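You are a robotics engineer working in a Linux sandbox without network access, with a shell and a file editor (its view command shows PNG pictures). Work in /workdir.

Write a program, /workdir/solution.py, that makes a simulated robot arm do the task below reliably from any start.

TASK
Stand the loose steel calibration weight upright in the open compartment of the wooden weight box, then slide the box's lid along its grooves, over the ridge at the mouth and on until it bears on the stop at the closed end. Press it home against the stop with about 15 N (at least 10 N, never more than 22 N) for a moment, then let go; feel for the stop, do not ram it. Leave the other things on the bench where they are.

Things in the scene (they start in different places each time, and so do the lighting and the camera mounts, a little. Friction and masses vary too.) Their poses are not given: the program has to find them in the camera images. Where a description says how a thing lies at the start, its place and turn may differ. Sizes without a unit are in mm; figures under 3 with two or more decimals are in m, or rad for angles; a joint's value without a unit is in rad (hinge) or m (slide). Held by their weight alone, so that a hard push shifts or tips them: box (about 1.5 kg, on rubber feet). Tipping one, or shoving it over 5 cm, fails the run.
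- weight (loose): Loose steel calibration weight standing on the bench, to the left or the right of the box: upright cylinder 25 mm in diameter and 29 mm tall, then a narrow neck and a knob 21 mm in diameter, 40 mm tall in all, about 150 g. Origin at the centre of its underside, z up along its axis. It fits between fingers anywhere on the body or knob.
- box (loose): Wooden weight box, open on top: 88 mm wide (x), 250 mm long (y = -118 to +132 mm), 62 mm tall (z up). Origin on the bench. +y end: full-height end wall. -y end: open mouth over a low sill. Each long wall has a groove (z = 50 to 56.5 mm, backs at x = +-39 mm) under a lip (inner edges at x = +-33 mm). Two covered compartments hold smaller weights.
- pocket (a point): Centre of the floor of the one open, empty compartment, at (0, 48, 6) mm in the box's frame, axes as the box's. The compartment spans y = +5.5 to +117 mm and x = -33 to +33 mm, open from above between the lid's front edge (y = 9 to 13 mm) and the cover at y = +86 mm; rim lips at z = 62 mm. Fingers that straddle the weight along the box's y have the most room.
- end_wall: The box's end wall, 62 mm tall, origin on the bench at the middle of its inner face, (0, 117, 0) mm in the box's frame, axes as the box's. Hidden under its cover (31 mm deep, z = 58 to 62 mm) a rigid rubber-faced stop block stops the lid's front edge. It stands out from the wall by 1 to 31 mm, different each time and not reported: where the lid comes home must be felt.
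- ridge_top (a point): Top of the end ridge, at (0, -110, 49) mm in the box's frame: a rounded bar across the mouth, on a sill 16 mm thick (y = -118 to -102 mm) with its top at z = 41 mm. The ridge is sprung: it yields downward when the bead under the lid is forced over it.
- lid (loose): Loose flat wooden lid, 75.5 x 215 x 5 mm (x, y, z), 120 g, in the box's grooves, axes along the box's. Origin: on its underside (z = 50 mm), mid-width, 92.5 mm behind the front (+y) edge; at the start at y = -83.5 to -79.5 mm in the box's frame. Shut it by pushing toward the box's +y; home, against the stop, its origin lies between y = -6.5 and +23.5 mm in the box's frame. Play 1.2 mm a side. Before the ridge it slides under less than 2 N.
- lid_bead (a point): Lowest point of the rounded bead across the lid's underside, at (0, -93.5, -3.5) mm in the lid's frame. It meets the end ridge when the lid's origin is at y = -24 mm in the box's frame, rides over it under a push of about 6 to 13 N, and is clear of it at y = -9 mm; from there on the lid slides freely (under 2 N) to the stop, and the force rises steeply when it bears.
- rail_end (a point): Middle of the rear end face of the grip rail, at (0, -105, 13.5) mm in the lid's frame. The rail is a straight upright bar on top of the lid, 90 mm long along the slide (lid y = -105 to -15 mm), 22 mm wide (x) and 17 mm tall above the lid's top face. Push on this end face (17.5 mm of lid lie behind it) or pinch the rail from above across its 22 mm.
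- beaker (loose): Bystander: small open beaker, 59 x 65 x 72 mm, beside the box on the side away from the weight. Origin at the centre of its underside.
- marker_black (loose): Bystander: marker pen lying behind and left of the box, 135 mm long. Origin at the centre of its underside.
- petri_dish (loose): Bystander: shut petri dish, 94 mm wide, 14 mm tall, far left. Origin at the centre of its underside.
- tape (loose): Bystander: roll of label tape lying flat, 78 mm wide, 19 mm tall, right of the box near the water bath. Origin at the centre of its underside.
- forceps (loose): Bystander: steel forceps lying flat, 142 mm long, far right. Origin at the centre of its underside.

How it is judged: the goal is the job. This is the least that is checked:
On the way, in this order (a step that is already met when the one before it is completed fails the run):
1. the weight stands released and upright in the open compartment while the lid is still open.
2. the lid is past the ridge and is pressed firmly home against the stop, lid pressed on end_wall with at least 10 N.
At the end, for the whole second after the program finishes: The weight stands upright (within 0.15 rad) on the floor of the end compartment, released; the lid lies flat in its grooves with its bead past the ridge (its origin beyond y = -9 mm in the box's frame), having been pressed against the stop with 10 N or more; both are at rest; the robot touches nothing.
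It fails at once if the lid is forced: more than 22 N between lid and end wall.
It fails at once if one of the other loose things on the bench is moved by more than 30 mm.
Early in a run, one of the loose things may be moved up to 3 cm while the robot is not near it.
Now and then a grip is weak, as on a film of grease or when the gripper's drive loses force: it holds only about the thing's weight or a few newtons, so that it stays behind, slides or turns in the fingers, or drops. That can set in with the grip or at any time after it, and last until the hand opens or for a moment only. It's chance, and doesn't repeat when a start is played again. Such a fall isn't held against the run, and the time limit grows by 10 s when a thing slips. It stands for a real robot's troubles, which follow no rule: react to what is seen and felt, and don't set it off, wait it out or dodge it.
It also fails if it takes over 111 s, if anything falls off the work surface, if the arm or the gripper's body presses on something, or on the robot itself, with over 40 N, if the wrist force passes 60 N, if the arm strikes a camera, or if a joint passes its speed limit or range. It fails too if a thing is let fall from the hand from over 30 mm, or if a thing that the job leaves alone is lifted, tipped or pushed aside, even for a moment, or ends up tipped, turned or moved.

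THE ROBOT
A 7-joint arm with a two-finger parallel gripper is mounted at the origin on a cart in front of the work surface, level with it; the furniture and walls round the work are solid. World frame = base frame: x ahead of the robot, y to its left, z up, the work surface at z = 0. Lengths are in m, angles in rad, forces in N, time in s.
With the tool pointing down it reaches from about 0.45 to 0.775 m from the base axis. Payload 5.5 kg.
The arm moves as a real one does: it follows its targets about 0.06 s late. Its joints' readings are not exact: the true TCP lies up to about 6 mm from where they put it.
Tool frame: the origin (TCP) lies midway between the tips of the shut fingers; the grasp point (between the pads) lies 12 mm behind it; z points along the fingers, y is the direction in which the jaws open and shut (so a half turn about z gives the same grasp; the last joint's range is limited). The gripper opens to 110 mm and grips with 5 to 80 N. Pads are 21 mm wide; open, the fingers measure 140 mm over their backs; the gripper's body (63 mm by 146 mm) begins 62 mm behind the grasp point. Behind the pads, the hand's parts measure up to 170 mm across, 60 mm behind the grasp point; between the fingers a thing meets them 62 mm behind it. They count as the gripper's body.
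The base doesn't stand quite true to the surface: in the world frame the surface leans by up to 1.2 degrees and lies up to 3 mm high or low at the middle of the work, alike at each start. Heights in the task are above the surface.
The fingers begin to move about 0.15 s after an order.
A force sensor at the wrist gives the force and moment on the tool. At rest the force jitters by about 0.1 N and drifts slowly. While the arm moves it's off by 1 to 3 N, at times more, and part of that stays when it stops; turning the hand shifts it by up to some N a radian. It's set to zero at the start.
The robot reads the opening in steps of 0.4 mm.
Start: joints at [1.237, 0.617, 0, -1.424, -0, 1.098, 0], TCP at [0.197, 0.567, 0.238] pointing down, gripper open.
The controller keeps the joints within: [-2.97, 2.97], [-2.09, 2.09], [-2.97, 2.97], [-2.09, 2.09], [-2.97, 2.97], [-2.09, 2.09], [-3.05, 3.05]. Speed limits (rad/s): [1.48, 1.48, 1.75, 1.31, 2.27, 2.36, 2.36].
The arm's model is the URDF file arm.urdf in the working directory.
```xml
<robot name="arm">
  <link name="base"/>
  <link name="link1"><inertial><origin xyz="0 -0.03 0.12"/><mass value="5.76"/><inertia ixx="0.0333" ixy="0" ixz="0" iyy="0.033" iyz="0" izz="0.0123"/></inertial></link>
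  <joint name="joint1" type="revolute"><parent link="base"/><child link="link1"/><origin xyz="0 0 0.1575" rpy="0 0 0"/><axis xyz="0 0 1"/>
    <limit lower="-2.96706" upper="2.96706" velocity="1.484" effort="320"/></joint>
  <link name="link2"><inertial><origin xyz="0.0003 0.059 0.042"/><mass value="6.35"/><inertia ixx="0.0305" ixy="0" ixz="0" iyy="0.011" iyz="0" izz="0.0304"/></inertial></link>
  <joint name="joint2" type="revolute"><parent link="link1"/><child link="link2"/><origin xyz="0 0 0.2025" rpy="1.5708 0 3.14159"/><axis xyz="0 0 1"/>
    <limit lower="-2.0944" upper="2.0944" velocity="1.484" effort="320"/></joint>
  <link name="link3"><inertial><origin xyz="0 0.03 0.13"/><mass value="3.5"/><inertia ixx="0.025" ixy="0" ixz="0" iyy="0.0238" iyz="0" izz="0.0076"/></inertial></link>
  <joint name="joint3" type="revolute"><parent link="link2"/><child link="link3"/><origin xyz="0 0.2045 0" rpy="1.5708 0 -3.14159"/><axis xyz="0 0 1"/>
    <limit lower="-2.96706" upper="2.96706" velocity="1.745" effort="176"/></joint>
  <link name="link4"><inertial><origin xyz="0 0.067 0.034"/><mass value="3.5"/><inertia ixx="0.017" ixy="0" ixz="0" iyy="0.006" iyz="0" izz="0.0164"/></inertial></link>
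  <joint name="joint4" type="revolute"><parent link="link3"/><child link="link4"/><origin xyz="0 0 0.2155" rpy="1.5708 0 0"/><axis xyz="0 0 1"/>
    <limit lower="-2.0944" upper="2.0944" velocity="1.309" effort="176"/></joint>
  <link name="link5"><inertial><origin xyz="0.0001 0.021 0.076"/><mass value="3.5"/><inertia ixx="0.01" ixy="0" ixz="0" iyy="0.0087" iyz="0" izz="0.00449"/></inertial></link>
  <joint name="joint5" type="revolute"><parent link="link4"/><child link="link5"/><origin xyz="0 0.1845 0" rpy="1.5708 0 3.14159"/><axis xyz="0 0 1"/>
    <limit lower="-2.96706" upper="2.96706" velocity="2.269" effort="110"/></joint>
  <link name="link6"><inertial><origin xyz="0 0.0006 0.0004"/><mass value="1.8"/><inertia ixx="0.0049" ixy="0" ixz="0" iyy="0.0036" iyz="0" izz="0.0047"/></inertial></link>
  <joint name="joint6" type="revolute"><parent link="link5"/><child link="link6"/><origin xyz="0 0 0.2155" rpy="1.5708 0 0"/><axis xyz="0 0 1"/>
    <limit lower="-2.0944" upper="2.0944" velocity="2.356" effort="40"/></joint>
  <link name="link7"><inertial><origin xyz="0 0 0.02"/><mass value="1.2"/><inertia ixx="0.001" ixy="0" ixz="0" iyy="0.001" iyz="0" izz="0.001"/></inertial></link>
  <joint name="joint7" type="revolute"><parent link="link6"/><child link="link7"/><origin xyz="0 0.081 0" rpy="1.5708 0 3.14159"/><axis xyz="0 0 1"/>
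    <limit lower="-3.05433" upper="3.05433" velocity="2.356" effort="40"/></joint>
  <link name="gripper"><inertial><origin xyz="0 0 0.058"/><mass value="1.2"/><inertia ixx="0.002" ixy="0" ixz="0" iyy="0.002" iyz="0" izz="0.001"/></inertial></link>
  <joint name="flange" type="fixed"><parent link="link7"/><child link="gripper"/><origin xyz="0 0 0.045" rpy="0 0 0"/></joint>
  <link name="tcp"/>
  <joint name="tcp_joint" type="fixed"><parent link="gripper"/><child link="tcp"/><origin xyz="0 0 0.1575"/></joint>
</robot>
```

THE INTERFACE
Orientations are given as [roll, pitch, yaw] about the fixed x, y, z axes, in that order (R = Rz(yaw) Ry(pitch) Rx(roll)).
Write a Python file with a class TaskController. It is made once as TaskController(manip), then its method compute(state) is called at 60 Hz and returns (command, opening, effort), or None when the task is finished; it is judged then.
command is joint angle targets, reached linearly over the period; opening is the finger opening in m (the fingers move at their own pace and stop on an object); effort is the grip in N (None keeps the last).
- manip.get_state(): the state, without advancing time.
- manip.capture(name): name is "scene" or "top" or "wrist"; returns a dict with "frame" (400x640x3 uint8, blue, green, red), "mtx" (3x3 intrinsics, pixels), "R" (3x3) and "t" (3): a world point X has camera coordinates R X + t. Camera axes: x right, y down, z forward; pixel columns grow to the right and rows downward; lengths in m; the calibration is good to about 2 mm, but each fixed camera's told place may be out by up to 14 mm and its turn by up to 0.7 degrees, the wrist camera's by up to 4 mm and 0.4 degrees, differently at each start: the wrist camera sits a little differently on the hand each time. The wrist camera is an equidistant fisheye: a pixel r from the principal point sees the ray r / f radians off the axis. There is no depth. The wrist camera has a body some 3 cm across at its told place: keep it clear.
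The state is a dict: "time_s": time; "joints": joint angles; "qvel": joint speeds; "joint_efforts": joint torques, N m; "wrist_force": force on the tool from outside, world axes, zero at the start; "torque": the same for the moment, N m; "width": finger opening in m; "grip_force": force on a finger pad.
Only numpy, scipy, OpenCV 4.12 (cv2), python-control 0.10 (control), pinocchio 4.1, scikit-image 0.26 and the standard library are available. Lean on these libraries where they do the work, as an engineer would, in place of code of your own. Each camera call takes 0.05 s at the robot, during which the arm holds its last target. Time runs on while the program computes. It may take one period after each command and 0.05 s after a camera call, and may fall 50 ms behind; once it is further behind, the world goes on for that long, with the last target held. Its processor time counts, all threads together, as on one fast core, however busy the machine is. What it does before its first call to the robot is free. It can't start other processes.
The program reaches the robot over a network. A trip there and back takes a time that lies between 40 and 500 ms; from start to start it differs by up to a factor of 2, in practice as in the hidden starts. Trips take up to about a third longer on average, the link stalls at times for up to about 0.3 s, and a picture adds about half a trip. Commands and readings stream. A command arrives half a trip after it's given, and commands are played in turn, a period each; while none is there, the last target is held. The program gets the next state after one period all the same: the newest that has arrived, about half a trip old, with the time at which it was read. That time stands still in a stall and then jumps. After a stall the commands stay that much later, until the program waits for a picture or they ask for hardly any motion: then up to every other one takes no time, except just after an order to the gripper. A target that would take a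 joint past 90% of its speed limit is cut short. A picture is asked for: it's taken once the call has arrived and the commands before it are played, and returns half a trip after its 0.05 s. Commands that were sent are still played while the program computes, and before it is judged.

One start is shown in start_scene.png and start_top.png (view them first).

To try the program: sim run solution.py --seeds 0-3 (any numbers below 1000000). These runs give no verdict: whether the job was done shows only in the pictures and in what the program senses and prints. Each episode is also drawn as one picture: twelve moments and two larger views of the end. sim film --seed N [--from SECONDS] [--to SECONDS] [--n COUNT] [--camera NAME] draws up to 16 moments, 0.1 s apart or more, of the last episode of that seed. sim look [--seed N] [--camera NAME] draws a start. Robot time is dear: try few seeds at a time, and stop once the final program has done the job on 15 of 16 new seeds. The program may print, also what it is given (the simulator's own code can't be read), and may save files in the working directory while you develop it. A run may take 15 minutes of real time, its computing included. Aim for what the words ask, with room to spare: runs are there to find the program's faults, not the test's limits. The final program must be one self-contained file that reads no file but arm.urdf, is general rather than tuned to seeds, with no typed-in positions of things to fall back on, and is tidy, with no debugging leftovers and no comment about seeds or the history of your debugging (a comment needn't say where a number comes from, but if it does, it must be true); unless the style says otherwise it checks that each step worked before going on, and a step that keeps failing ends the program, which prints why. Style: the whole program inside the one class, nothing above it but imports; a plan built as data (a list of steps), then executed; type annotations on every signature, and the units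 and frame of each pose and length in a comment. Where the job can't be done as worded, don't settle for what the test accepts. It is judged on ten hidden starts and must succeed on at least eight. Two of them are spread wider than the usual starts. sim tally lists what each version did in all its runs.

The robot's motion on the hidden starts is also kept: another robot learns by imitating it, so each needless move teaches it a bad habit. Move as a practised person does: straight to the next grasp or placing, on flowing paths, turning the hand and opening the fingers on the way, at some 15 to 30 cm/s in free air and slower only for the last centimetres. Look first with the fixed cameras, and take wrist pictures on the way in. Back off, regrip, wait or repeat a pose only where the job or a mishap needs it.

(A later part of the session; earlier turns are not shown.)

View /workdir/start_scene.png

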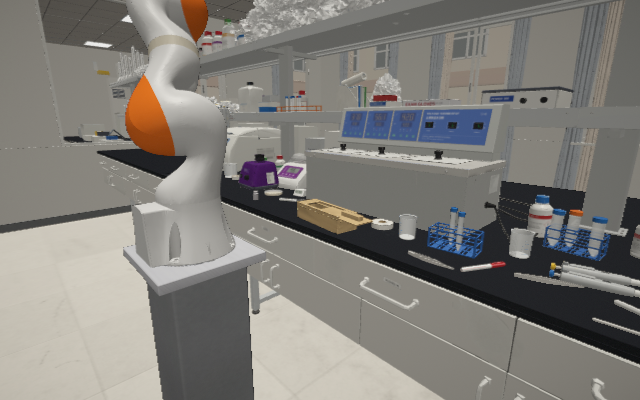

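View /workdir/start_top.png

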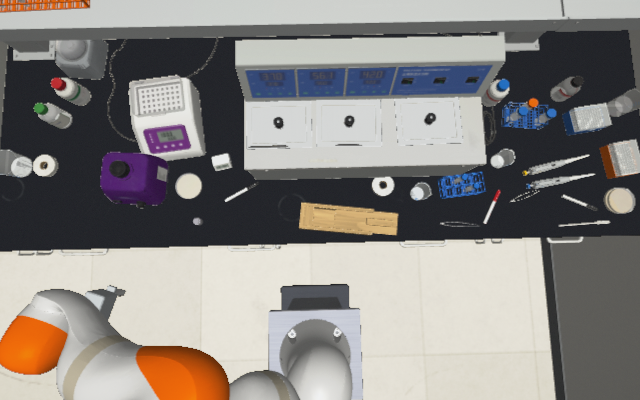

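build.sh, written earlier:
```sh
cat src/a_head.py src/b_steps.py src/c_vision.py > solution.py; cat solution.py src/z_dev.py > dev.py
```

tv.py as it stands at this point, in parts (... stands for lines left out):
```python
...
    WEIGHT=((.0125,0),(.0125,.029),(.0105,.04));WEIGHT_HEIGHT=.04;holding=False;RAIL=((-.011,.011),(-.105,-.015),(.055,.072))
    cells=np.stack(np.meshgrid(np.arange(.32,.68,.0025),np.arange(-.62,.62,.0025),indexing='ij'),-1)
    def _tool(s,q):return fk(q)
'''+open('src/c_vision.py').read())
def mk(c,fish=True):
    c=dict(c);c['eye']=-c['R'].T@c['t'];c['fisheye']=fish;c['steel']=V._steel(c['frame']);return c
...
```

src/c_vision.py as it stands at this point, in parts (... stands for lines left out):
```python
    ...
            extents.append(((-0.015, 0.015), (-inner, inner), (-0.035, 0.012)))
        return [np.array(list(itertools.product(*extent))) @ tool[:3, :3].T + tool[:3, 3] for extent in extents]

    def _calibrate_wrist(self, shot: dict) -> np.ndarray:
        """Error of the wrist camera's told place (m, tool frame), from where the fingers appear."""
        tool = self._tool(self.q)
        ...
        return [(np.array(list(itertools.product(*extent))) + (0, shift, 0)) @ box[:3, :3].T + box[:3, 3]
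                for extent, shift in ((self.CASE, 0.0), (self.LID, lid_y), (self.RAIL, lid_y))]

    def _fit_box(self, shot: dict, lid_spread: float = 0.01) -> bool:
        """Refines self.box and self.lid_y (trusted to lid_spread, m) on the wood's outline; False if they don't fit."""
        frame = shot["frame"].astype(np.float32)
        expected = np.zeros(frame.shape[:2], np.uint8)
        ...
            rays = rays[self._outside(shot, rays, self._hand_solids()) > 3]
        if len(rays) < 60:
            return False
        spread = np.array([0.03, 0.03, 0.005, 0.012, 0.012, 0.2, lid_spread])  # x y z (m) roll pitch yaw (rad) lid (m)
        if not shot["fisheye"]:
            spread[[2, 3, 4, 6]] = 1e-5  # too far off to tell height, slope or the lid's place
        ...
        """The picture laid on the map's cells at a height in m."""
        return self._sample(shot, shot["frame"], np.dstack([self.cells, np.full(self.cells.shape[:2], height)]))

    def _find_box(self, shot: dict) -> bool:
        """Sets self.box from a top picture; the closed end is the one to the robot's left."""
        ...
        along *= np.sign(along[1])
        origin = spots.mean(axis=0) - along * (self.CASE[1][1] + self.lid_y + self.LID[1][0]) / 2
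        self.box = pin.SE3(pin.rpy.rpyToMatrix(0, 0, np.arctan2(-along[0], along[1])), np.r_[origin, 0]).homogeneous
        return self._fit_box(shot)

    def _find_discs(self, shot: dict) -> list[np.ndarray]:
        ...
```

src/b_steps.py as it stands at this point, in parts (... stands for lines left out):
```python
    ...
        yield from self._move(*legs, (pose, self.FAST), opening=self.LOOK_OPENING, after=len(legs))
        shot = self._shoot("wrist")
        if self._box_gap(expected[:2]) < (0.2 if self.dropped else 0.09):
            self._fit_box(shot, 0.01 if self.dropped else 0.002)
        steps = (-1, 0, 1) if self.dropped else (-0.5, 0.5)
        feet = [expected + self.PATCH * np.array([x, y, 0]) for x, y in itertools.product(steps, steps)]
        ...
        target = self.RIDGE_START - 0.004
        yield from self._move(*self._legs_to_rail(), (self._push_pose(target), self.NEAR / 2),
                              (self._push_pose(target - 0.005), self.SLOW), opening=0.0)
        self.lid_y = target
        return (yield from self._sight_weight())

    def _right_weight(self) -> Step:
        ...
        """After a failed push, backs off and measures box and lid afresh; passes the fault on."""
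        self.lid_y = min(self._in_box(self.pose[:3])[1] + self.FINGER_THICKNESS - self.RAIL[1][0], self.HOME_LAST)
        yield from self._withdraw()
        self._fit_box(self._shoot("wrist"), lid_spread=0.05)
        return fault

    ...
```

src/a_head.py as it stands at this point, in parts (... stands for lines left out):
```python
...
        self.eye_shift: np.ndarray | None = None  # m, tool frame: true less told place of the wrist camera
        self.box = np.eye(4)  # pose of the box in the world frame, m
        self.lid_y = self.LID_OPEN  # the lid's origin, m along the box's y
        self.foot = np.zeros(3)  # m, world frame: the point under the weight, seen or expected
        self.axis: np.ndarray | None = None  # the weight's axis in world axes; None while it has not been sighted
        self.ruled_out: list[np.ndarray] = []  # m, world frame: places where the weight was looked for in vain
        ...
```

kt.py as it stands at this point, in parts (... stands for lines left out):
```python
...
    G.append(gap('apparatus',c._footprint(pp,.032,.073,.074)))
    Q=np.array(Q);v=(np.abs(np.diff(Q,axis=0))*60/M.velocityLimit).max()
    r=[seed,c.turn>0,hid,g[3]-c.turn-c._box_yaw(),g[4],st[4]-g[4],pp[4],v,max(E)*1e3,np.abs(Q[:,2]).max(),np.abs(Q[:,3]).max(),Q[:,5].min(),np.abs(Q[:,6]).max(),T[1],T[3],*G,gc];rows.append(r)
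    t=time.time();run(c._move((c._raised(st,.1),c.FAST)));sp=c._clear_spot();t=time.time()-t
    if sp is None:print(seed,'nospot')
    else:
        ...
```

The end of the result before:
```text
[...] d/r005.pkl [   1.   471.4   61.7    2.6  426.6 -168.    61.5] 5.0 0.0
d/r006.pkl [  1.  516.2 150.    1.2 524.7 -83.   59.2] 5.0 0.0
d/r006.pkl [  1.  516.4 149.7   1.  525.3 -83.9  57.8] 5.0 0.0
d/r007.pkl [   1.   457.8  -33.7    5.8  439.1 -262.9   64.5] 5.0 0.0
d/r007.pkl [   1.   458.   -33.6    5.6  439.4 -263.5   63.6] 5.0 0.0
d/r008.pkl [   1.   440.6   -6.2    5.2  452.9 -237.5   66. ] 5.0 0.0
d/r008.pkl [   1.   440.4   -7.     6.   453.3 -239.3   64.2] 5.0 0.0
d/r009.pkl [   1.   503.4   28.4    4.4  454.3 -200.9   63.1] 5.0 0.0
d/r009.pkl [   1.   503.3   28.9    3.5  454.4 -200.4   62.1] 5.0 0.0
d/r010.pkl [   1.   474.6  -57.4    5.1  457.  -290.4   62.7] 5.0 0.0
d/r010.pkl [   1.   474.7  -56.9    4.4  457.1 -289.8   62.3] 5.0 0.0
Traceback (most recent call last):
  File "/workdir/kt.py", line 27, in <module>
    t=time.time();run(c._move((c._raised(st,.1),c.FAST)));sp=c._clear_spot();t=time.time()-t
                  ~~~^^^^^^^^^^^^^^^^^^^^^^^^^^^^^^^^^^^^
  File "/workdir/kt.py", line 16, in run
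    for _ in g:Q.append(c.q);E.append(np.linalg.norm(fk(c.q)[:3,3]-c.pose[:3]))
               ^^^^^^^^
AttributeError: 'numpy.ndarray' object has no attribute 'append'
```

```bash
cd /workdir; python - <<'E'
def sub(a,b):
    global s
    assert a in s,a
    s=s.replace(a,b)
s=open('src/c_vision.py').read()
sub("shot: dict, lid_spread: float = 0.01)","shot: dict)")
sub("0.2, lid_spread])  # x y z (m) roll pitch yaw (rad) lid (m)","0.2, 0.01 if self.lid_moved or self.dropped else 0.002])")
sub("        spread = np.array(","        # How far the guess may be out: x, y, z in m, roll, pitch, yaw in rad, the lid's place in m.\n        spread = np.array(")
sub("self.lid_y (trusted to lid_spread, m) on","self.lid_y on")
open('src/c_vision.py','w').write(s)
s=open('src/b_steps.py').read()
sub("self._fit_box(shot, 0.01 if self.dropped else 0.002)","self._fit_box(shot)")
sub('self._fit_box(self._shoot("wrist"), lid_spread=0.05)','self.lid_moved = True\n        self._fit_box(self._shoot("wrist"))')
sub("        self.lid_y = target\n","        self.lid_y, self.lid_moved = target, True\n")
open('src/b_steps.py','w').write(s)
s=open('src/a_head.py').read()
sub("        self.foot = np.zeros(3)","        self.lid_moved = False\n        self.foot = np.zeros(3)")
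open('src/a_head.py','w').write(s)
s=open('kt.py').read()
sub("    t=time.time();run(c._move((c._raised(st,.1)","    Q=list(Q);t=time.time();run(c._move((c._raised(st,.1)")
open('kt.py','w').write(s)
E
sh build.sh; python kt.py 0.022
```

```text
[  0.     1.     0.    -0.35  -0.    -0.    -0.     0.73   0.     0.92   1.99   0.45   2.93   1.5    2.52   7.81 309.8   67.82 -97.5   96.43   0.12]
[  1.     0.     0.     0.17  -0.    -0.     0.03   0.78   0.     0.59   1.86   0.52   3.02   2.43   2.03   8.9  177.27  77.33 -92.5   19.01   0.03]
[   2.      0.      0.      0.     -0.     -0.     -0.      0.72    0.      0.61    2.05    0.59    2.93    3.78    2.05    9.63   26.58   58.07 -136.75  125.55    0.  ]
[  3.     0.     0.    -0.17   0.15  -0.06  -0.     0.73   0.     0.42   2.06   0.38   2.86   3.8    2.3    7.41  97.85  15.06 -95.86 115.76   0.73]
[   4.      1.      0.     -0.     -0.     -0.     -0.      0.72    0.      0.57    1.97    0.48    2.85    1.65    2.28    3.51  251.42   27.67 -102.5   112.09    1.61]
[   5.      1.      0.      0.26   -0.     -0.     -0.      0.73    0.      0.39    2.04    0.5     2.83    1.88    1.73    7.3   104.22   33.58 -113.69  129.61    0.11]
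[  6.     1.     0.    -0.35  -0.    -0.    -0.     0.72   0.     0.9    1.88   0.52   2.97   1.82   2.47   7.93 298.86  72.65 -74.33  74.28   0.12]
[  7.     1.     0.    -0.35  -0.    -0.    -0.     0.7    0.     0.22   1.93   0.55   2.83   1.53   1.63   8.34  66.89  73.43 -65.   103.84   0.12]
[   8.      1.      0.      0.7    -0.     -0.     -0.      0.79    0.      0.83    1.93    0.47    3.01    2.38    2.      7.14  176.56   49.81 -102.5    55.07    0.55]
[   9.      0.      0.     -0.52    0.03   -0.      0.06    0.67    0.      0.33    2.04    0.52    2.88    3.8     2.3     7.84   91.3    19.65 -160.01   18.09    0.3 ]
[ 10.     0.     0.    -0.26   0.24  -0.    -0.     0.72   0.     0.72   2.04   0.46   2.87   3.92   2.42  12.39 141.23  -6.21  65.   102.96  15.06]
[  11.      0.      0.      0.     -0.     -0.     -0.      0.73    0.      0.79    2.05    0.51    2.95    3.7     2.15   47.07   41.53  104.63 -182.75  123.09    0.  ]
[ 12.     1.     0.    -0.26  -0.    -0.    -0.     0.74   0.     0.75   2.06   0.48   3.     4.28   3.1    2.74 316.18  72.63 -67.5  134.93   2.28]
[ 13.     0.     0.     0.    -0.    -0.    -0.     0.72   0.     0.52   2.05   0.56   2.91   3.7    2.02  62.21  10.07 105.45 -79.87 139.76   0.  ]
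[ 14.     0.     0.     1.05  -0.    -0.     0.06   0.62   0.     0.08   2.05   0.44   2.79   4.3    2.43   7.46 165.01  31.6  -81.65  22.89   1.12]
[  15.      1.      0.     -0.09    0.15   -0.     -0.03    0.71    0.      0.75    2.06    0.39    3.04    4.17    3.15    7.52  332.82   21.04 -152.5   136.72    0.7 ]
[  16.      0.      0.     -0.79    0.06   -0.     -0.      0.7     0.      0.65    2.05    0.64    2.96    4.23    2.77    7.99  229.06   26.12 -145.     67.51    0.72]
[  17.      0.      1.      1.05   -0.     -0.     -0.      0.76    0.      0.37    2.05    0.52    2.89    3.58    1.95   29.06  -31.15   86.26 -100.    111.27    1.1 ]
[ 18.     1.     0.     0.    -0.    -0.    -0.     0.73   0.     0.35   2.02   0.5    2.83   1.7    1.67  50.14  79.16  87.09 -82.5  128.5    0.  ]
[ 19.     1.     0.     0.09  -0.    -0.    -0.     0.72   0.     0.37   1.98   0.53   2.84   1.63   2.1    5.93 194.28  73.07 -44.71 114.81   0.35]
[ 20.     1.     0.    -0.    -0.    -0.    -0.     0.72   0.     0.91   1.78   0.6    3.02   1.9    1.98  62.35 170.82  94.46  -6.59  44.95   0.  ]
[  21.      1.      0.     -0.     -0.     -0.     -0.      0.75    0.      0.69    2.05    0.47    2.98    3.77    2.22   11.68   72.94   51.57 -112.21  121.31    0.  ]
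[ 22.     0.     0.     0.44  -0.    -0.     0.03   0.73   0.     0.39   2.05   0.56   2.89   3.8    2.32   8.35  78.86  29.65 -95.    34.63   0.19]
[ 23.     1.     0.     0.    -0.    -0.    -0.     0.72   0.     0.48   1.94   0.52   2.85   2.02   1.58  36.97  61.01  60.57 -77.5  120.59   0.  ]
[ 24.     1.     0.     0.    -0.    -0.    -0.     0.73   0.     1.01   1.99   0.49   2.98   1.87   2.08  36.43 195.43 144.92   1.49 114.14   0.  ]
[ 25.     0.     0.    -0.52   0.18  -0.    -0.     0.72   0.     0.44   2.06   0.32   2.86   4.03   2.27  11.58  90.82  13.61 -55.    86.93   1.25]
[ 26.     0.     0.     0.17  -0.    -0.    -0.     0.73   0.     0.6    2.05   0.62   2.94   4.37   3.22   5.72 345.17  53.92 -92.5   31.08   0.44]
[  27.      1.      0.      0.44    0.06   -0.     -0.      0.73    0.      0.39    1.92    0.49    2.85    2.1     1.4    10.75    8.03   11.13 -105.    102.65    0.33]
[ 29.     1.     0.     0.    -0.    -0.    -0.     0.72   0.     0.63   1.98   0.46   2.86   1.82   1.68  36.7   87.7   93.83 -95.   110.17   0.  ]
[ 30.     0.     0.     0.     0.09  -0.    -0.     0.67   0.     0.37   2.04   0.48   2.86   3.63   1.98  51.29   5.45  30.66 -82.5   35.78   1.24]
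[ 31.     0.     0.    -0.09   0.15  -0.    -0.     0.72   0.     0.37   2.04   0.33   2.81   3.67   1.95   7.34  42.56  15.27 -96.06  89.4    0.72]
[ 32.     1.     0.     0.26  -0.    -0.    -0.     0.72   0.     0.71   1.86   0.52   2.9    1.93   2.15   7.44 217.17  73.31 -70.58  83.63   0.09]
[  33.      1.      0.     -0.35   -0.     -0.     -0.      0.72    0.      0.82    2.02    0.41    2.88    1.7     2.2     8.89  231.77   62.46 -107.5   129.27    0.12]
[ 34.     0.     0.     0.    -0.    -0.    -0.     0.73   0.     0.75   2.05   0.61   2.97   4.02   3.12  26.33 314.88  73.74 -60.    77.92   0.  ]
[ 35.     0.     0.    -0.09   0.12  -0.     0.06   0.72   0.     0.46   2.04   0.44   2.86   4.35   3.23   4.72 352.17  18.71 -92.5   15.69   1.3 ]
[ 36.     1.     0.    -0.26  -0.    -0.    -0.     0.72   0.     0.56   1.95   0.5    2.86   1.58   1.87   8.42 135.14  53.26 -92.5   94.52   0.07]
[100.     1.     0.    -0.    -0.    -0.    -0.     0.72   0.     0.38   1.96   0.54   2.84   1.88   1.83  20.49 132.62  61.64 -87.5  108.81   0.  ]
[101.     1.     0.     0.    -0.    -0.     0.06   0.72   0.     0.69   1.84   0.52   2.89   1.88   1.57  44.5   46.23 127.69 -24.13  32.39   0.  ]
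[ 102.      0.      0.     -0.7     0.18   -0.     -0.      0.72    0.      0.87    2.04    0.56    2.96    4.2     3.08    8.26  314.66   16.99 -132.5   104.28    1.46]
[ 103.      1.      0.      0.17   -0.     -0.     -0.      0.73    0.      0.75    1.91    0.48    2.9     1.97    1.9     7.34  143.15   50.45 -102.5    38.26    0.07]
[ 104.      0.      0.     -0.79    0.09   -0.     -0.      0.73    0.      0.75    2.05    0.58    3.02    4.27    2.73    8.62  219.5    24.4  -145.    115.57    0.89]
[105.     0.     0.     0.17   0.06  -0.    -0.     0.72   0.     0.63   2.04   0.63   2.93   4.3    3.07   4.35 301.58  22.16 -67.5   63.47   1.3 ]
[106.     0.     0.    -0.35  -0.    -0.    -0.     0.72   0.     0.65   2.05   0.58   2.93   3.67   2.32   8.15  97.52  56.77 -68.16  67.     0.12]
[ 107.      0.      0.     -1.05    0.06   -0.     -0.      0.72    0.      0.54    2.05    0.42    2.97    4.22    2.68    6.25  205.46   28.86 -152.5    47.41    1.48]
[108.     1.     0.    -0.    -0.    -0.    -0.     0.72   0.     0.62   1.81   0.56   2.89   1.73   1.98  33.26 162.85 117.35 -65.    70.38   0.  ]
[ 109.      0.      0.     -0.26   -0.     -0.     -0.      0.72    0.      0.88    2.05    0.53    2.97    3.93    2.78    8.    223.95   22.58 -185.    100.61    0.07]
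[ 110.      1.      0.      0.44   -0.      0.03   -0.      0.73    0.      0.43    1.82    0.57    2.87    2.02    1.82    7.67  123.96   16.35 -112.5    44.09    0.2 ]
[ 111.      0.      0.     -0.79    0.18   -0.12   -0.      0.58    0.      0.36    2.05    0.32    2.88    4.15    2.22    5.6    74.45    9.69 -157.5    69.42    2.26]
[112.     0.     1.     1.05  -0.    -0.    -0.     0.76   0.     0.71   2.06   0.44   2.94   3.42   2.1   24.68 -31.15  93.03 -78.87 122.89   1.1 ]
[ 114.      0.      0.     -0.87   -0.     -0.      0.03    0.67    0.      0.44    2.05    0.54    2.94    4.08    2.47    7.49  138.35   42.85 -160.     38.26    0.78]
[115.     1.     0.     0.    -0.    -0.     0.06   0.72   0.     0.7    1.86   0.55   2.89   1.9    1.55  26.54  49.45 140.44 -89.63  23.85   0.  ]
[116.     0.     0.     0.    -0.    -0.     0.06   0.79   0.     0.8    1.94   0.48   3.04   2.6    1.9   32.84 138.25  68.82 -85.    21.4    0.  ]
[ 117.      1.      0.      0.7     0.09   -0.     -0.      0.75    0.      0.84    2.04    0.32    2.9     2.17    2.47    3.53  306.76   11.78 -125.    130.88    2.33]
[118.     1.     0.     0.    -0.    -0.    -0.     0.73   0.     0.66   2.02   0.44   2.85   2.07   1.5   65.31  38.85  70.11 -94.18 134.94   0.  ]
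[120.     0.     0.     0.44  -0.    -0.    -0.     0.72   0.     0.28   2.05   0.52   2.88   3.78   2.13   9.02  35.29  42.99 -70.    59.16   0.19]
[121.     0.     1.     0.    -0.    -0.    -0.     0.73   0.     0.37   2.05   0.46   2.88   3.5    1.9   66.49 -27.03 102.97 -90.   105.56   0.  ]
[122.     1.     0.     0.96  -0.    -0.    -0.     0.79   0.     0.62   1.91   0.51   3.04   2.37   2.27   7.59 254.23  43.84 -85.   117.83   0.93]
[123.     1.     0.    -0.    -0.    -0.    -0.     0.72   0.     0.45   1.89   0.56   2.86   1.68   1.88  27.08 135.48 123.08 -65.   103.18   0.  ]
[ 124.      0.      0.      0.26   -0.     -0.     -0.      0.78    0.      0.7     1.99    0.43    3.01    2.52    2.32    8.13  262.55   51.03 -132.5    50.73    0.07]
[ 125.      0.      0.     -0.7     0.09   -0.     -0.      0.72    0.      0.7     2.05    0.58    2.95    4.4     2.8     6.71  233.49   10.99 -152.5   120.19    0.9 ]
[126.     0.     0.     0.     0.09  -0.     0.06   0.72   0.     0.55   2.04   0.54   2.91   4.22   3.32   3.26 378.13  15.77 -72.5   20.53   2.04]
[ 127.      0.      0.      0.17   -0.     -0.      0.06    0.78    0.      0.6     1.87    0.49    3.01    2.43    2.3     8.04  250.2    69.19 -120.     17.12    0.03]
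[128.     1.     0.     0.44  -0.    -0.    -0.     0.74   0.     0.54   1.74   0.62   2.89   2.02   1.95   7.6  160.1   42.59 -95.    55.76   0.2 ]
[ 129.      0.      0.      0.26   -0.     -0.      0.03    0.79    0.      0.68    1.97    0.45    3.01    2.5     2.23    9.11  238.5    98.56 -102.5    31.84    0.07]
[ 131.      0.      0.      0.     -0.     -0.     -0.      0.69    0.      0.71    2.05    0.62    2.96    3.6     2.02    9.05    9.44   60.73 -155.24   95.71    0.  ]
[132.     0.     0.     0.26  -0.    -0.     0.06   0.71   0.     0.27   2.04   0.52   2.87   3.83   2.32   7.4   91.43  15.58 -67.81  21.19   0.1 ]
[ 133.      0.      0.     -0.96   -0.     -0.      0.03    0.69    0.      0.48    2.05    0.59    2.94    4.22    2.77    6.42  226.5    49.23 -150.     39.09    1.12]
[ 134.      0.      0.     -1.13    0.12   -0.09   -0.      0.72    0.      0.61    2.06    0.38    2.98    4.25    2.63    7.75  194.34   25.13 -175.     66.57    1.73]
[ 135.      0.      0.      0.     -0.     -0.      0.06    0.78    0.      0.77    1.92    0.46    3.04    2.58    2.47   41.14  296.16   74.92 -105.     22.63    0.  ]
[ 136.      0.      0.      0.      0.09   -0.     -0.      0.72    0.      0.42    2.04    0.43    2.86    3.72    1.9    11.44   30.47   30.85 -113.58   74.29    0.24]
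[ 137.      1.      0.      0.79   -0.     -0.     -0.      0.79    0.      1.06    1.84    0.63    3.04    2.33    2.67    6.96  367.93   65.25 -110.     59.29    0.7 ]
[ 138.      1.      0.      0.17   -0.     -0.      0.06    0.74    0.      0.82    1.9     0.51    2.92    2.      1.77    8.13  110.24  102.52 -107.5    16.76    0.03]
[ 139.      1.      0.     -0.09   -0.     -0.     -0.      0.74    0.      0.73    2.05    0.5     2.98    4.      2.53    7.79  154.8    71.24 -195.    116.07    0.01]
[140.     1.     0.    -0.79  -0.    -0.    -0.     0.7    0.     0.23   2.07   0.48   2.84   4.12   3.18   7.7  341.69  40.04 -52.5  140.56   0.62]
[141.     0.     0.    -0.17  -0.    -0.    -0.     0.73   0.     0.74   2.05   0.52   2.94   3.98   2.47   7.83 136.29  84.28 -72.5  122.39   0.03]
[ 142.      0.      0.      0.     -0.     -0.      0.09    0.7     0.      0.27    2.05    0.46    2.87    4.25    2.75    3.32  231.89   61.47 -100.     17.44    1.75]
[ 143.      0.      0.     -0.61    0.24   -0.09   -0.      0.72    0.      0.4     2.05    0.33    2.82    4.05    2.57    3.32  168.68    2.6  -135.     82.24    7.39]
[144.     1.     0.    -0.35  -0.    -0.    -0.     0.72   0.     0.62   1.91   0.5    2.87   1.62   2.2    7.62 227.02  82.36 -85.   115.33   0.13]
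[146.     1.     0.    -0.    -0.    -0.    -0.     0.72   0.     0.84   1.97   0.45   2.91   2.02   1.8   31.55 117.35  46.94 -80.   131.59   0.  ]
[147.     0.     0.     0.09   0.15  -0.    -0.     0.73   0.     0.56   2.06   0.41   2.86   4.17   2.9    4.24 236.77  16.07 -95.    81.26   1.82]
[148.     1.     0.    -0.    -0.    -0.    -0.     0.72   0.     0.84   1.91   0.49   2.93   1.87   1.95  49.41 166.59  90.37 -34.53  74.82   0.  ]
[ 150.      0.      0.     -0.26   -0.     -0.     -0.      0.7     0.      0.57    2.05    0.61    2.93    3.93    2.37    7.54  112.     67.81 -160.     73.66    0.09]
[151.     0.     0.     0.17  -0.    -0.     0.06   0.7    0.     0.33   2.05   0.58   2.89   3.82   2.27   8.45  78.33  54.54 -67.5   30.11   0.03]
[ 152.      1.      0.      0.7    -0.     -0.     -0.      0.77    0.      1.03    1.97    0.51    3.      2.28    2.53    7.42  327.24   58.01 -107.5    77.2     0.51]
[153.     1.     0.    -0.44  -0.    -0.     0.03   0.74   0.     0.92   1.91   0.51   2.96   1.65   1.93   8.06 140.59 155.82 -85.    30.17   0.19]
[154.     1.     0.    -0.    -0.    -0.    -0.     0.73   0.     0.55   2.04   0.45   2.84   1.77   1.58  22.48  51.3  152.96 -87.5  137.2    0.  ]
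[ 155.      0.      0.     -0.35    0.15   -0.     -0.      0.72    0.      0.73    2.04    0.55    2.94    3.9     2.87    6.32  249.9    10.34 -169.48   52.      1.13]
[156.     1.     0.    -0.    -0.    -0.    -0.     0.72   0.     0.36   1.99   0.52   2.84   1.72   1.57  45.65  56.95 144.   -95.   106.68   0.  ]
[157.     1.     0.    -0.79   0.18  -0.    -0.     0.73   0.     0.39   2.05   0.31   2.84   4.15   2.97   8.15 286.97  14.72 -60.   108.48   1.59]
[158.     0.     0.    -0.26   0.06  -0.    -0.     0.72   0.     0.59   2.05   0.54   2.9    4.13   2.77  33.92 221.67  32.42 -80.15  74.04   0.24]
[159.     0.     0.     0.    -0.    -0.    -0.     0.72   0.     0.67   2.05   0.52   2.94   3.67   2.25  47.9   78.49 114.27 -93.51  80.24   0.  ]
[ 160.      0.      0.     -0.44    0.06   -0.     -0.      0.72    0.      0.78    2.05    0.54    2.94    4.1     3.13    7.25  323.87   30.71 -172.5    77.49    0.34]
[161.     1.     0.     1.05  -0.    -0.    -0.     0.78   0.     0.77   1.91   0.49   3.02   2.4    2.47   8.13 314.55  48.12 -87.5  103.16   1.1 ]
[ 162.      0.      0.      0.09   -0.     -0.     -0.      0.78    0.      0.75    1.98    0.42    3.04    2.55    2.35    9.71  264.94   49.78 -132.5    42.95    0.01]
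[ 163.      0.      1.     -1.05   -0.     -0.     -0.      0.73    0.      0.68    2.05    0.42    2.99    3.82    1.78   64.85  -31.15   19.37 -155.     40.12    1.1 ]
[ 164.      1.      0.     -0.      0.03   -0.     -0.      0.73    0.      0.6     2.02    0.41    2.85    2.02    1.63   41.91   77.47   39.29 -102.5   123.21    0.03]
[165.     0.     0.     0.17  -0.    -0.    -0.     0.61   0.     0.1    2.05   0.45   2.8    4.17   2.37   6.59 124.7   31.69 -66.03  28.33   0.19]
[166.     1.     0.     0.    -0.    -0.    -0.     0.72   0.     0.46   1.88   0.56   2.86   1.73   1.78  10.23 111.58 111.22 -67.5   97.33   0.  ]
[ 167.      1.      0.     -0.35   -0.     -0.     -0.      0.73    0.      0.61    2.01    0.45    2.85    1.8     2.12    7.6   209.43   61.78 -110.    126.5     0.13]
[ 168.      0.      0.     -1.05    0.06   -0.     -0.      0.69    0.      0.49    2.05    0.4     2.95    4.27    2.58    8.21  176.4    18.52 -165.     44.98    1.21]
[169.     0.     0.     0.09  -0.    -0.    -0.     0.73   0.     0.57   2.05   0.62   2.93   4.1    2.88   5.92 253.11  43.06 -80.    47.43   0.35]
[170.     1.     0.     0.    -0.    -0.     0.06   0.73   0.     0.67   1.78   0.6    2.91   1.95   1.5    9.8   37.38  90.61 -95.    16.38   0.  ]
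[ 171.      0.      0.     -0.26   -0.     -0.     -0.      0.72    0.      0.93    2.05    0.56    3.      4.02    2.95    7.88  273.66   86.55 -127.5   118.01    0.07]
[172.     1.     0.    -0.     0.06  -0.    -0.     0.67   0.     0.55   1.8    0.51   2.89   2.1    1.48  48.42  32.26  38.05 -65.    67.08   0.11]
[ 173.      1.      0.     -0.26   -0.     -0.     -0.      0.72    0.      0.87    1.93    0.48    2.93    1.6     2.37    8.91  274.44   44.51 -100.     82.04    0.07]
[ 174.      0.      0.      0.17   -0.     -0.     -0.      0.73    0.      0.87    2.05    0.52    2.97    4.38    3.38    4.27  367.73   67.27 -107.5   102.76    1.14]
[ 175.      1.      0.     -0.     -0.     -0.     -0.      0.73    0.      0.66    2.      0.43    2.86    1.83    1.7    36.03   85.75  140.03 -102.5   134.27    0.  ]
[176.     0.     0.     0.    -0.    -0.     0.06   0.77   0.     0.61   1.88   0.48   2.97   2.45   1.98  39.98 164.81  30.65 -48.36  21.53   0.  ]
[177.     1.     0.    -0.    -0.    -0.     0.03   0.72   0.     0.82   1.89   0.49   2.96   2.05   1.5   69.26  27.16 107.48 -80.    42.79   0.  ]
[178.     0.     0.     0.09  -0.    -0.    -0.     0.78   0.     0.84   1.97   0.43   3.02   2.63   2.22  54.22 234.22 119.57 -92.5   72.56   0.01]
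[179.     1.     0.    -0.26  -0.    -0.    -0.     0.72   0.     0.42   1.96   0.53   2.85   1.67   1.85   8.35 128.22  72.1  -67.9  126.01   0.07]
[ 180.      0.      0.      0.      0.03   -0.     -0.      0.72    0.      0.69    2.04    0.58    2.94    3.82    2.22   11.83   75.49   29.72 -161.56  112.32    0.03]
[ 182.      0.      0.      0.     -0.     -0.     -0.      0.72    0.      0.78    2.05    0.56    2.96    3.57    2.3    53.22   95.21   78.86 -103.77   84.7     0.  ]
[ 183.      0.      0.     -0.09   -0.     -0.     -0.      0.72    0.      0.79    2.05    0.57    2.96    4.17    2.6     7.69  176.14   86.62 -167.5   114.32    0.02]
[184.     1.     0.    -0.26  -0.    -0.     0.03   0.72   0.     0.74   1.89   0.51   2.9    1.65   2.03   5.76 186.99  57.66 -37.99  33.74   0.47]
[185.     0.     0.     0.    -0.    -0.    -0.     0.72   0.     0.72   2.05   0.54   2.94   3.45   2.18  44.28  58.66  89.68 -85.    96.86   0.  ]
[187.     0.     0.     0.26  -0.    -0.    -0.     0.73   0.     0.9    2.05   0.53   2.98   4.15   3.05   3.95 277.28  73.74 -90.   124.89   1.38]
[ 188.      0.      0.     -1.05   -0.     -0.     -0.      0.72    0.      0.69    2.05    0.58    2.98    4.33    3.18    7.94  346.82   24.14 -132.5    89.19    1.1 ]
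[ 189.      1.      0.      0.26   -0.     -0.      0.06    0.74    0.      0.9     1.82    0.56    2.98    2.1     1.93    8.95  152.44   45.32 -127.5    26.06    0.07]
[190.     0.     0.     0.61  -0.    -0.     0.03   0.71   0.     0.23   2.05   0.51   2.86   3.8    2.02   6.39   4.69  18.59 -41.41  36.79   0.58]
[191.     0.     0.     0.    -0.    -0.    -0.     0.72   0.     0.75   2.05   0.57   2.95   3.57   2.35  22.38 107.1   85.98 -72.5  101.22   0.  ]
[ 192.      1.      0.     -0.17   -0.     -0.     -0.      0.75    0.      0.63    2.05    0.51    2.96    3.85    2.52    8.3   150.98   96.42 -162.5   111.53    0.03]
[193.     1.     0.    -0.35   0.06  -0.    -0.     0.71   0.     0.37   2.04   0.5    2.92   3.98   2.82  11.31 240.38  14.95 -65.   111.56   0.23]
[194.     0.     0.     0.    -0.    -0.    -0.     0.73   0.     0.75   2.05   0.53   2.95   3.83   2.73  31.92 201.26 102.7  -97.11  81.91   0.  ]
[196.     0.     0.    -0.26   0.24  -0.09   0.06   0.77   0.     0.87   2.05   0.3    3.04   2.58   1.63  31.01  90.08  -1.39 -63.33  18.14  11.83]
[ 197.      1.      0.      0.79    0.06   -0.     -0.      0.78    0.      0.7     1.86    0.47    2.99    2.52    1.47   26.61    0.01   15.05 -125.     40.9     0.72]
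[198.     1.     0.    -0.61   0.09  -0.    -0.     0.72   0.     0.7    1.98   0.35   2.88   2.17   1.62   7.47  62.5   26.38 -75.   104.75   0.68]
[199.     1.     0.    -0.35  -0.    -0.    -0.     0.72   0.     0.34   1.98   0.53   2.84   1.97   1.6    7.46  64.69  68.23 -72.5  123.48   0.15]
[ 200.      1.      0.     -0.     -0.     -0.     -0.      0.74    0.      0.82    2.05    0.46    3.03    3.92    2.53   60.    160.66   11.53 -124.77  124.12    0.01]
[202.     1.     0.    -0.    -0.    -0.     0.03   0.73   0.     0.74   1.95   0.44   2.92   1.95   1.43  16.65  30.86 151.91   2.05  29.84   0.  ]
[ 203.      1.      0.      0.52   -0.     -0.     -0.      0.73    0.      0.5     1.88    0.55    2.86    2.02    2.02    6.41  180.45   45.3  -102.5    89.9     0.48]
[ 204.      0.      0.      0.     -0.     -0.     -0.      0.71    0.      0.79    2.05    0.6     2.97    3.77    2.43   56.13  130.21   64.69 -154.89   80.41    0.  ]
[ 205.      1.      0.      0.96    0.12   -0.     -0.      0.76    0.      0.63    2.      0.31    2.94    2.25    2.38    7.24  290.78   26.73 -125.    134.95    1.4 ]
[ 206.      1.      0.     -0.35   -0.     -0.     -0.      0.72    0.      0.46    1.88    0.56    2.86    1.8     1.72    8.06   98.6    78.12 -100.     68.94    0.12]
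[207.     1.     0.     0.    -0.    -0.    -0.     0.72   0.     0.95   1.93   0.47   2.99   1.88   1.88  28.24 140.73 145.31  -2.7   58.97   0.  ]
[ 208.      1.      0.      0.44   -0.     -0.      0.03    0.74    0.      0.82    1.74    0.6     2.98    2.07    2.18    8.7   230.03   70.21 -115.     44.81    0.19]
[ 209.      1.      0.     -0.26   -0.     -0.     -0.06    0.73    0.      0.37    2.07    0.47    2.86    1.75    1.98    6.87  172.95   21.14 -107.5   134.18    0.17]
[212.     1.     0.    -0.    -0.    -0.    -0.     0.73   0.     0.79   1.83   0.54   2.94   1.95   1.58  60.11  61.02 115.14 -32.21  47.65   0.  ]
[213.     1.     0.    -0.    -0.    -0.    -0.     0.7    0.     0.66   1.84   0.54   2.89   1.97   1.5   71.19  38.41  84.24 -70.    81.23   0.  ]
[214.     0.     0.     0.    -0.    -0.    -0.     0.73   0.     0.42   2.05   0.52   2.89   4.08   2.85   7.75 242.94  12.31 -95.    29.91   0.01]
[215.     0.     0.     0.    -0.    -0.     0.09   0.78   0.     0.83   1.8    0.53   3.03   2.62   1.83  54.23 131.21 110.96 -29.77  20.97   0.  ]
[216.     1.     0.    -0.    -0.    -0.     0.06   0.72   0.     0.52   1.95   0.45   2.88   2.02   1.33  24.46  55.73 150.57 -62.5   37.51   0.  ]
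[217.     0.     0.     0.35  -0.    -0.    -0.     0.78   0.     0.57   1.89   0.51   3.02   2.42   2.28   8.56 252.47  74.53 -95.    70.77   0.12]
[219.     0.     0.     0.    -0.    -0.     0.09   0.78   0.     0.65   1.91   0.5    2.95   2.48   1.47  10.78  25.25 139.88 -65.12  11.95   0.  ]
seed turn hid yaw lean dlean pushlean v err q3 q4 q6min q7 Tlook Tcarry things box body wrist pushbody 0.13229012489318848
[[   0.      0.      0.     -1.13   -0.     -0.12   -0.06    0.58    0.      0.08    1.74    0.3     2.79    1.5     1.33    2.74  -31.15   -6.21 -195.     11.95
     0.  ]
 [  15.6     0.      0.     -0.65   -0.     -0.     -0.      0.7     0.      0.37    1.86    0.41    2.85    1.74    1.58    6.12   34.08   15.06 -154.94   23.47
     0.  ]
 [ 141.      0.      0.      0.     -0.     -0.     -0.      0.72    0.      0.66    2.04    0.51    2.93    2.6     2.22    8.42  150.98   56.77  -92.5    80.41
     0.11]
 [ 203.4     1.      0.      0.44    0.12   -0.      0.06    0.78    0.      0.87    2.05    0.58    3.01    4.21    2.96   51.59  307.98  113.25   -1.02  126.21
     1.42]
 [ 219.      1.      1.      1.05    0.24    0.03    0.09    0.79    0.      1.06    2.07    0.64    3.04    4.4     3.38   71.19  378.13  155.82   85.12  140.56
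    15.06]]
[[ 0.43 -0.34  1.29  0.66  0.3   1.02  2.54  6.23  0.  ]
 [ 0.45 -0.28  1.38  0.74  0.41  1.13  2.68  6.84  0.  ]
 [ 0.47  0.22  4.63  0.75  0.48  1.23  2.86  8.05  0.  ]
 [ 0.49  0.38  4.87  0.78  0.58  1.45  2.94  9.99  0.  ]
 [ 0.51  0.44  5.07  0.8   0.73  2.01  3.   10.55  0.  ]]
```

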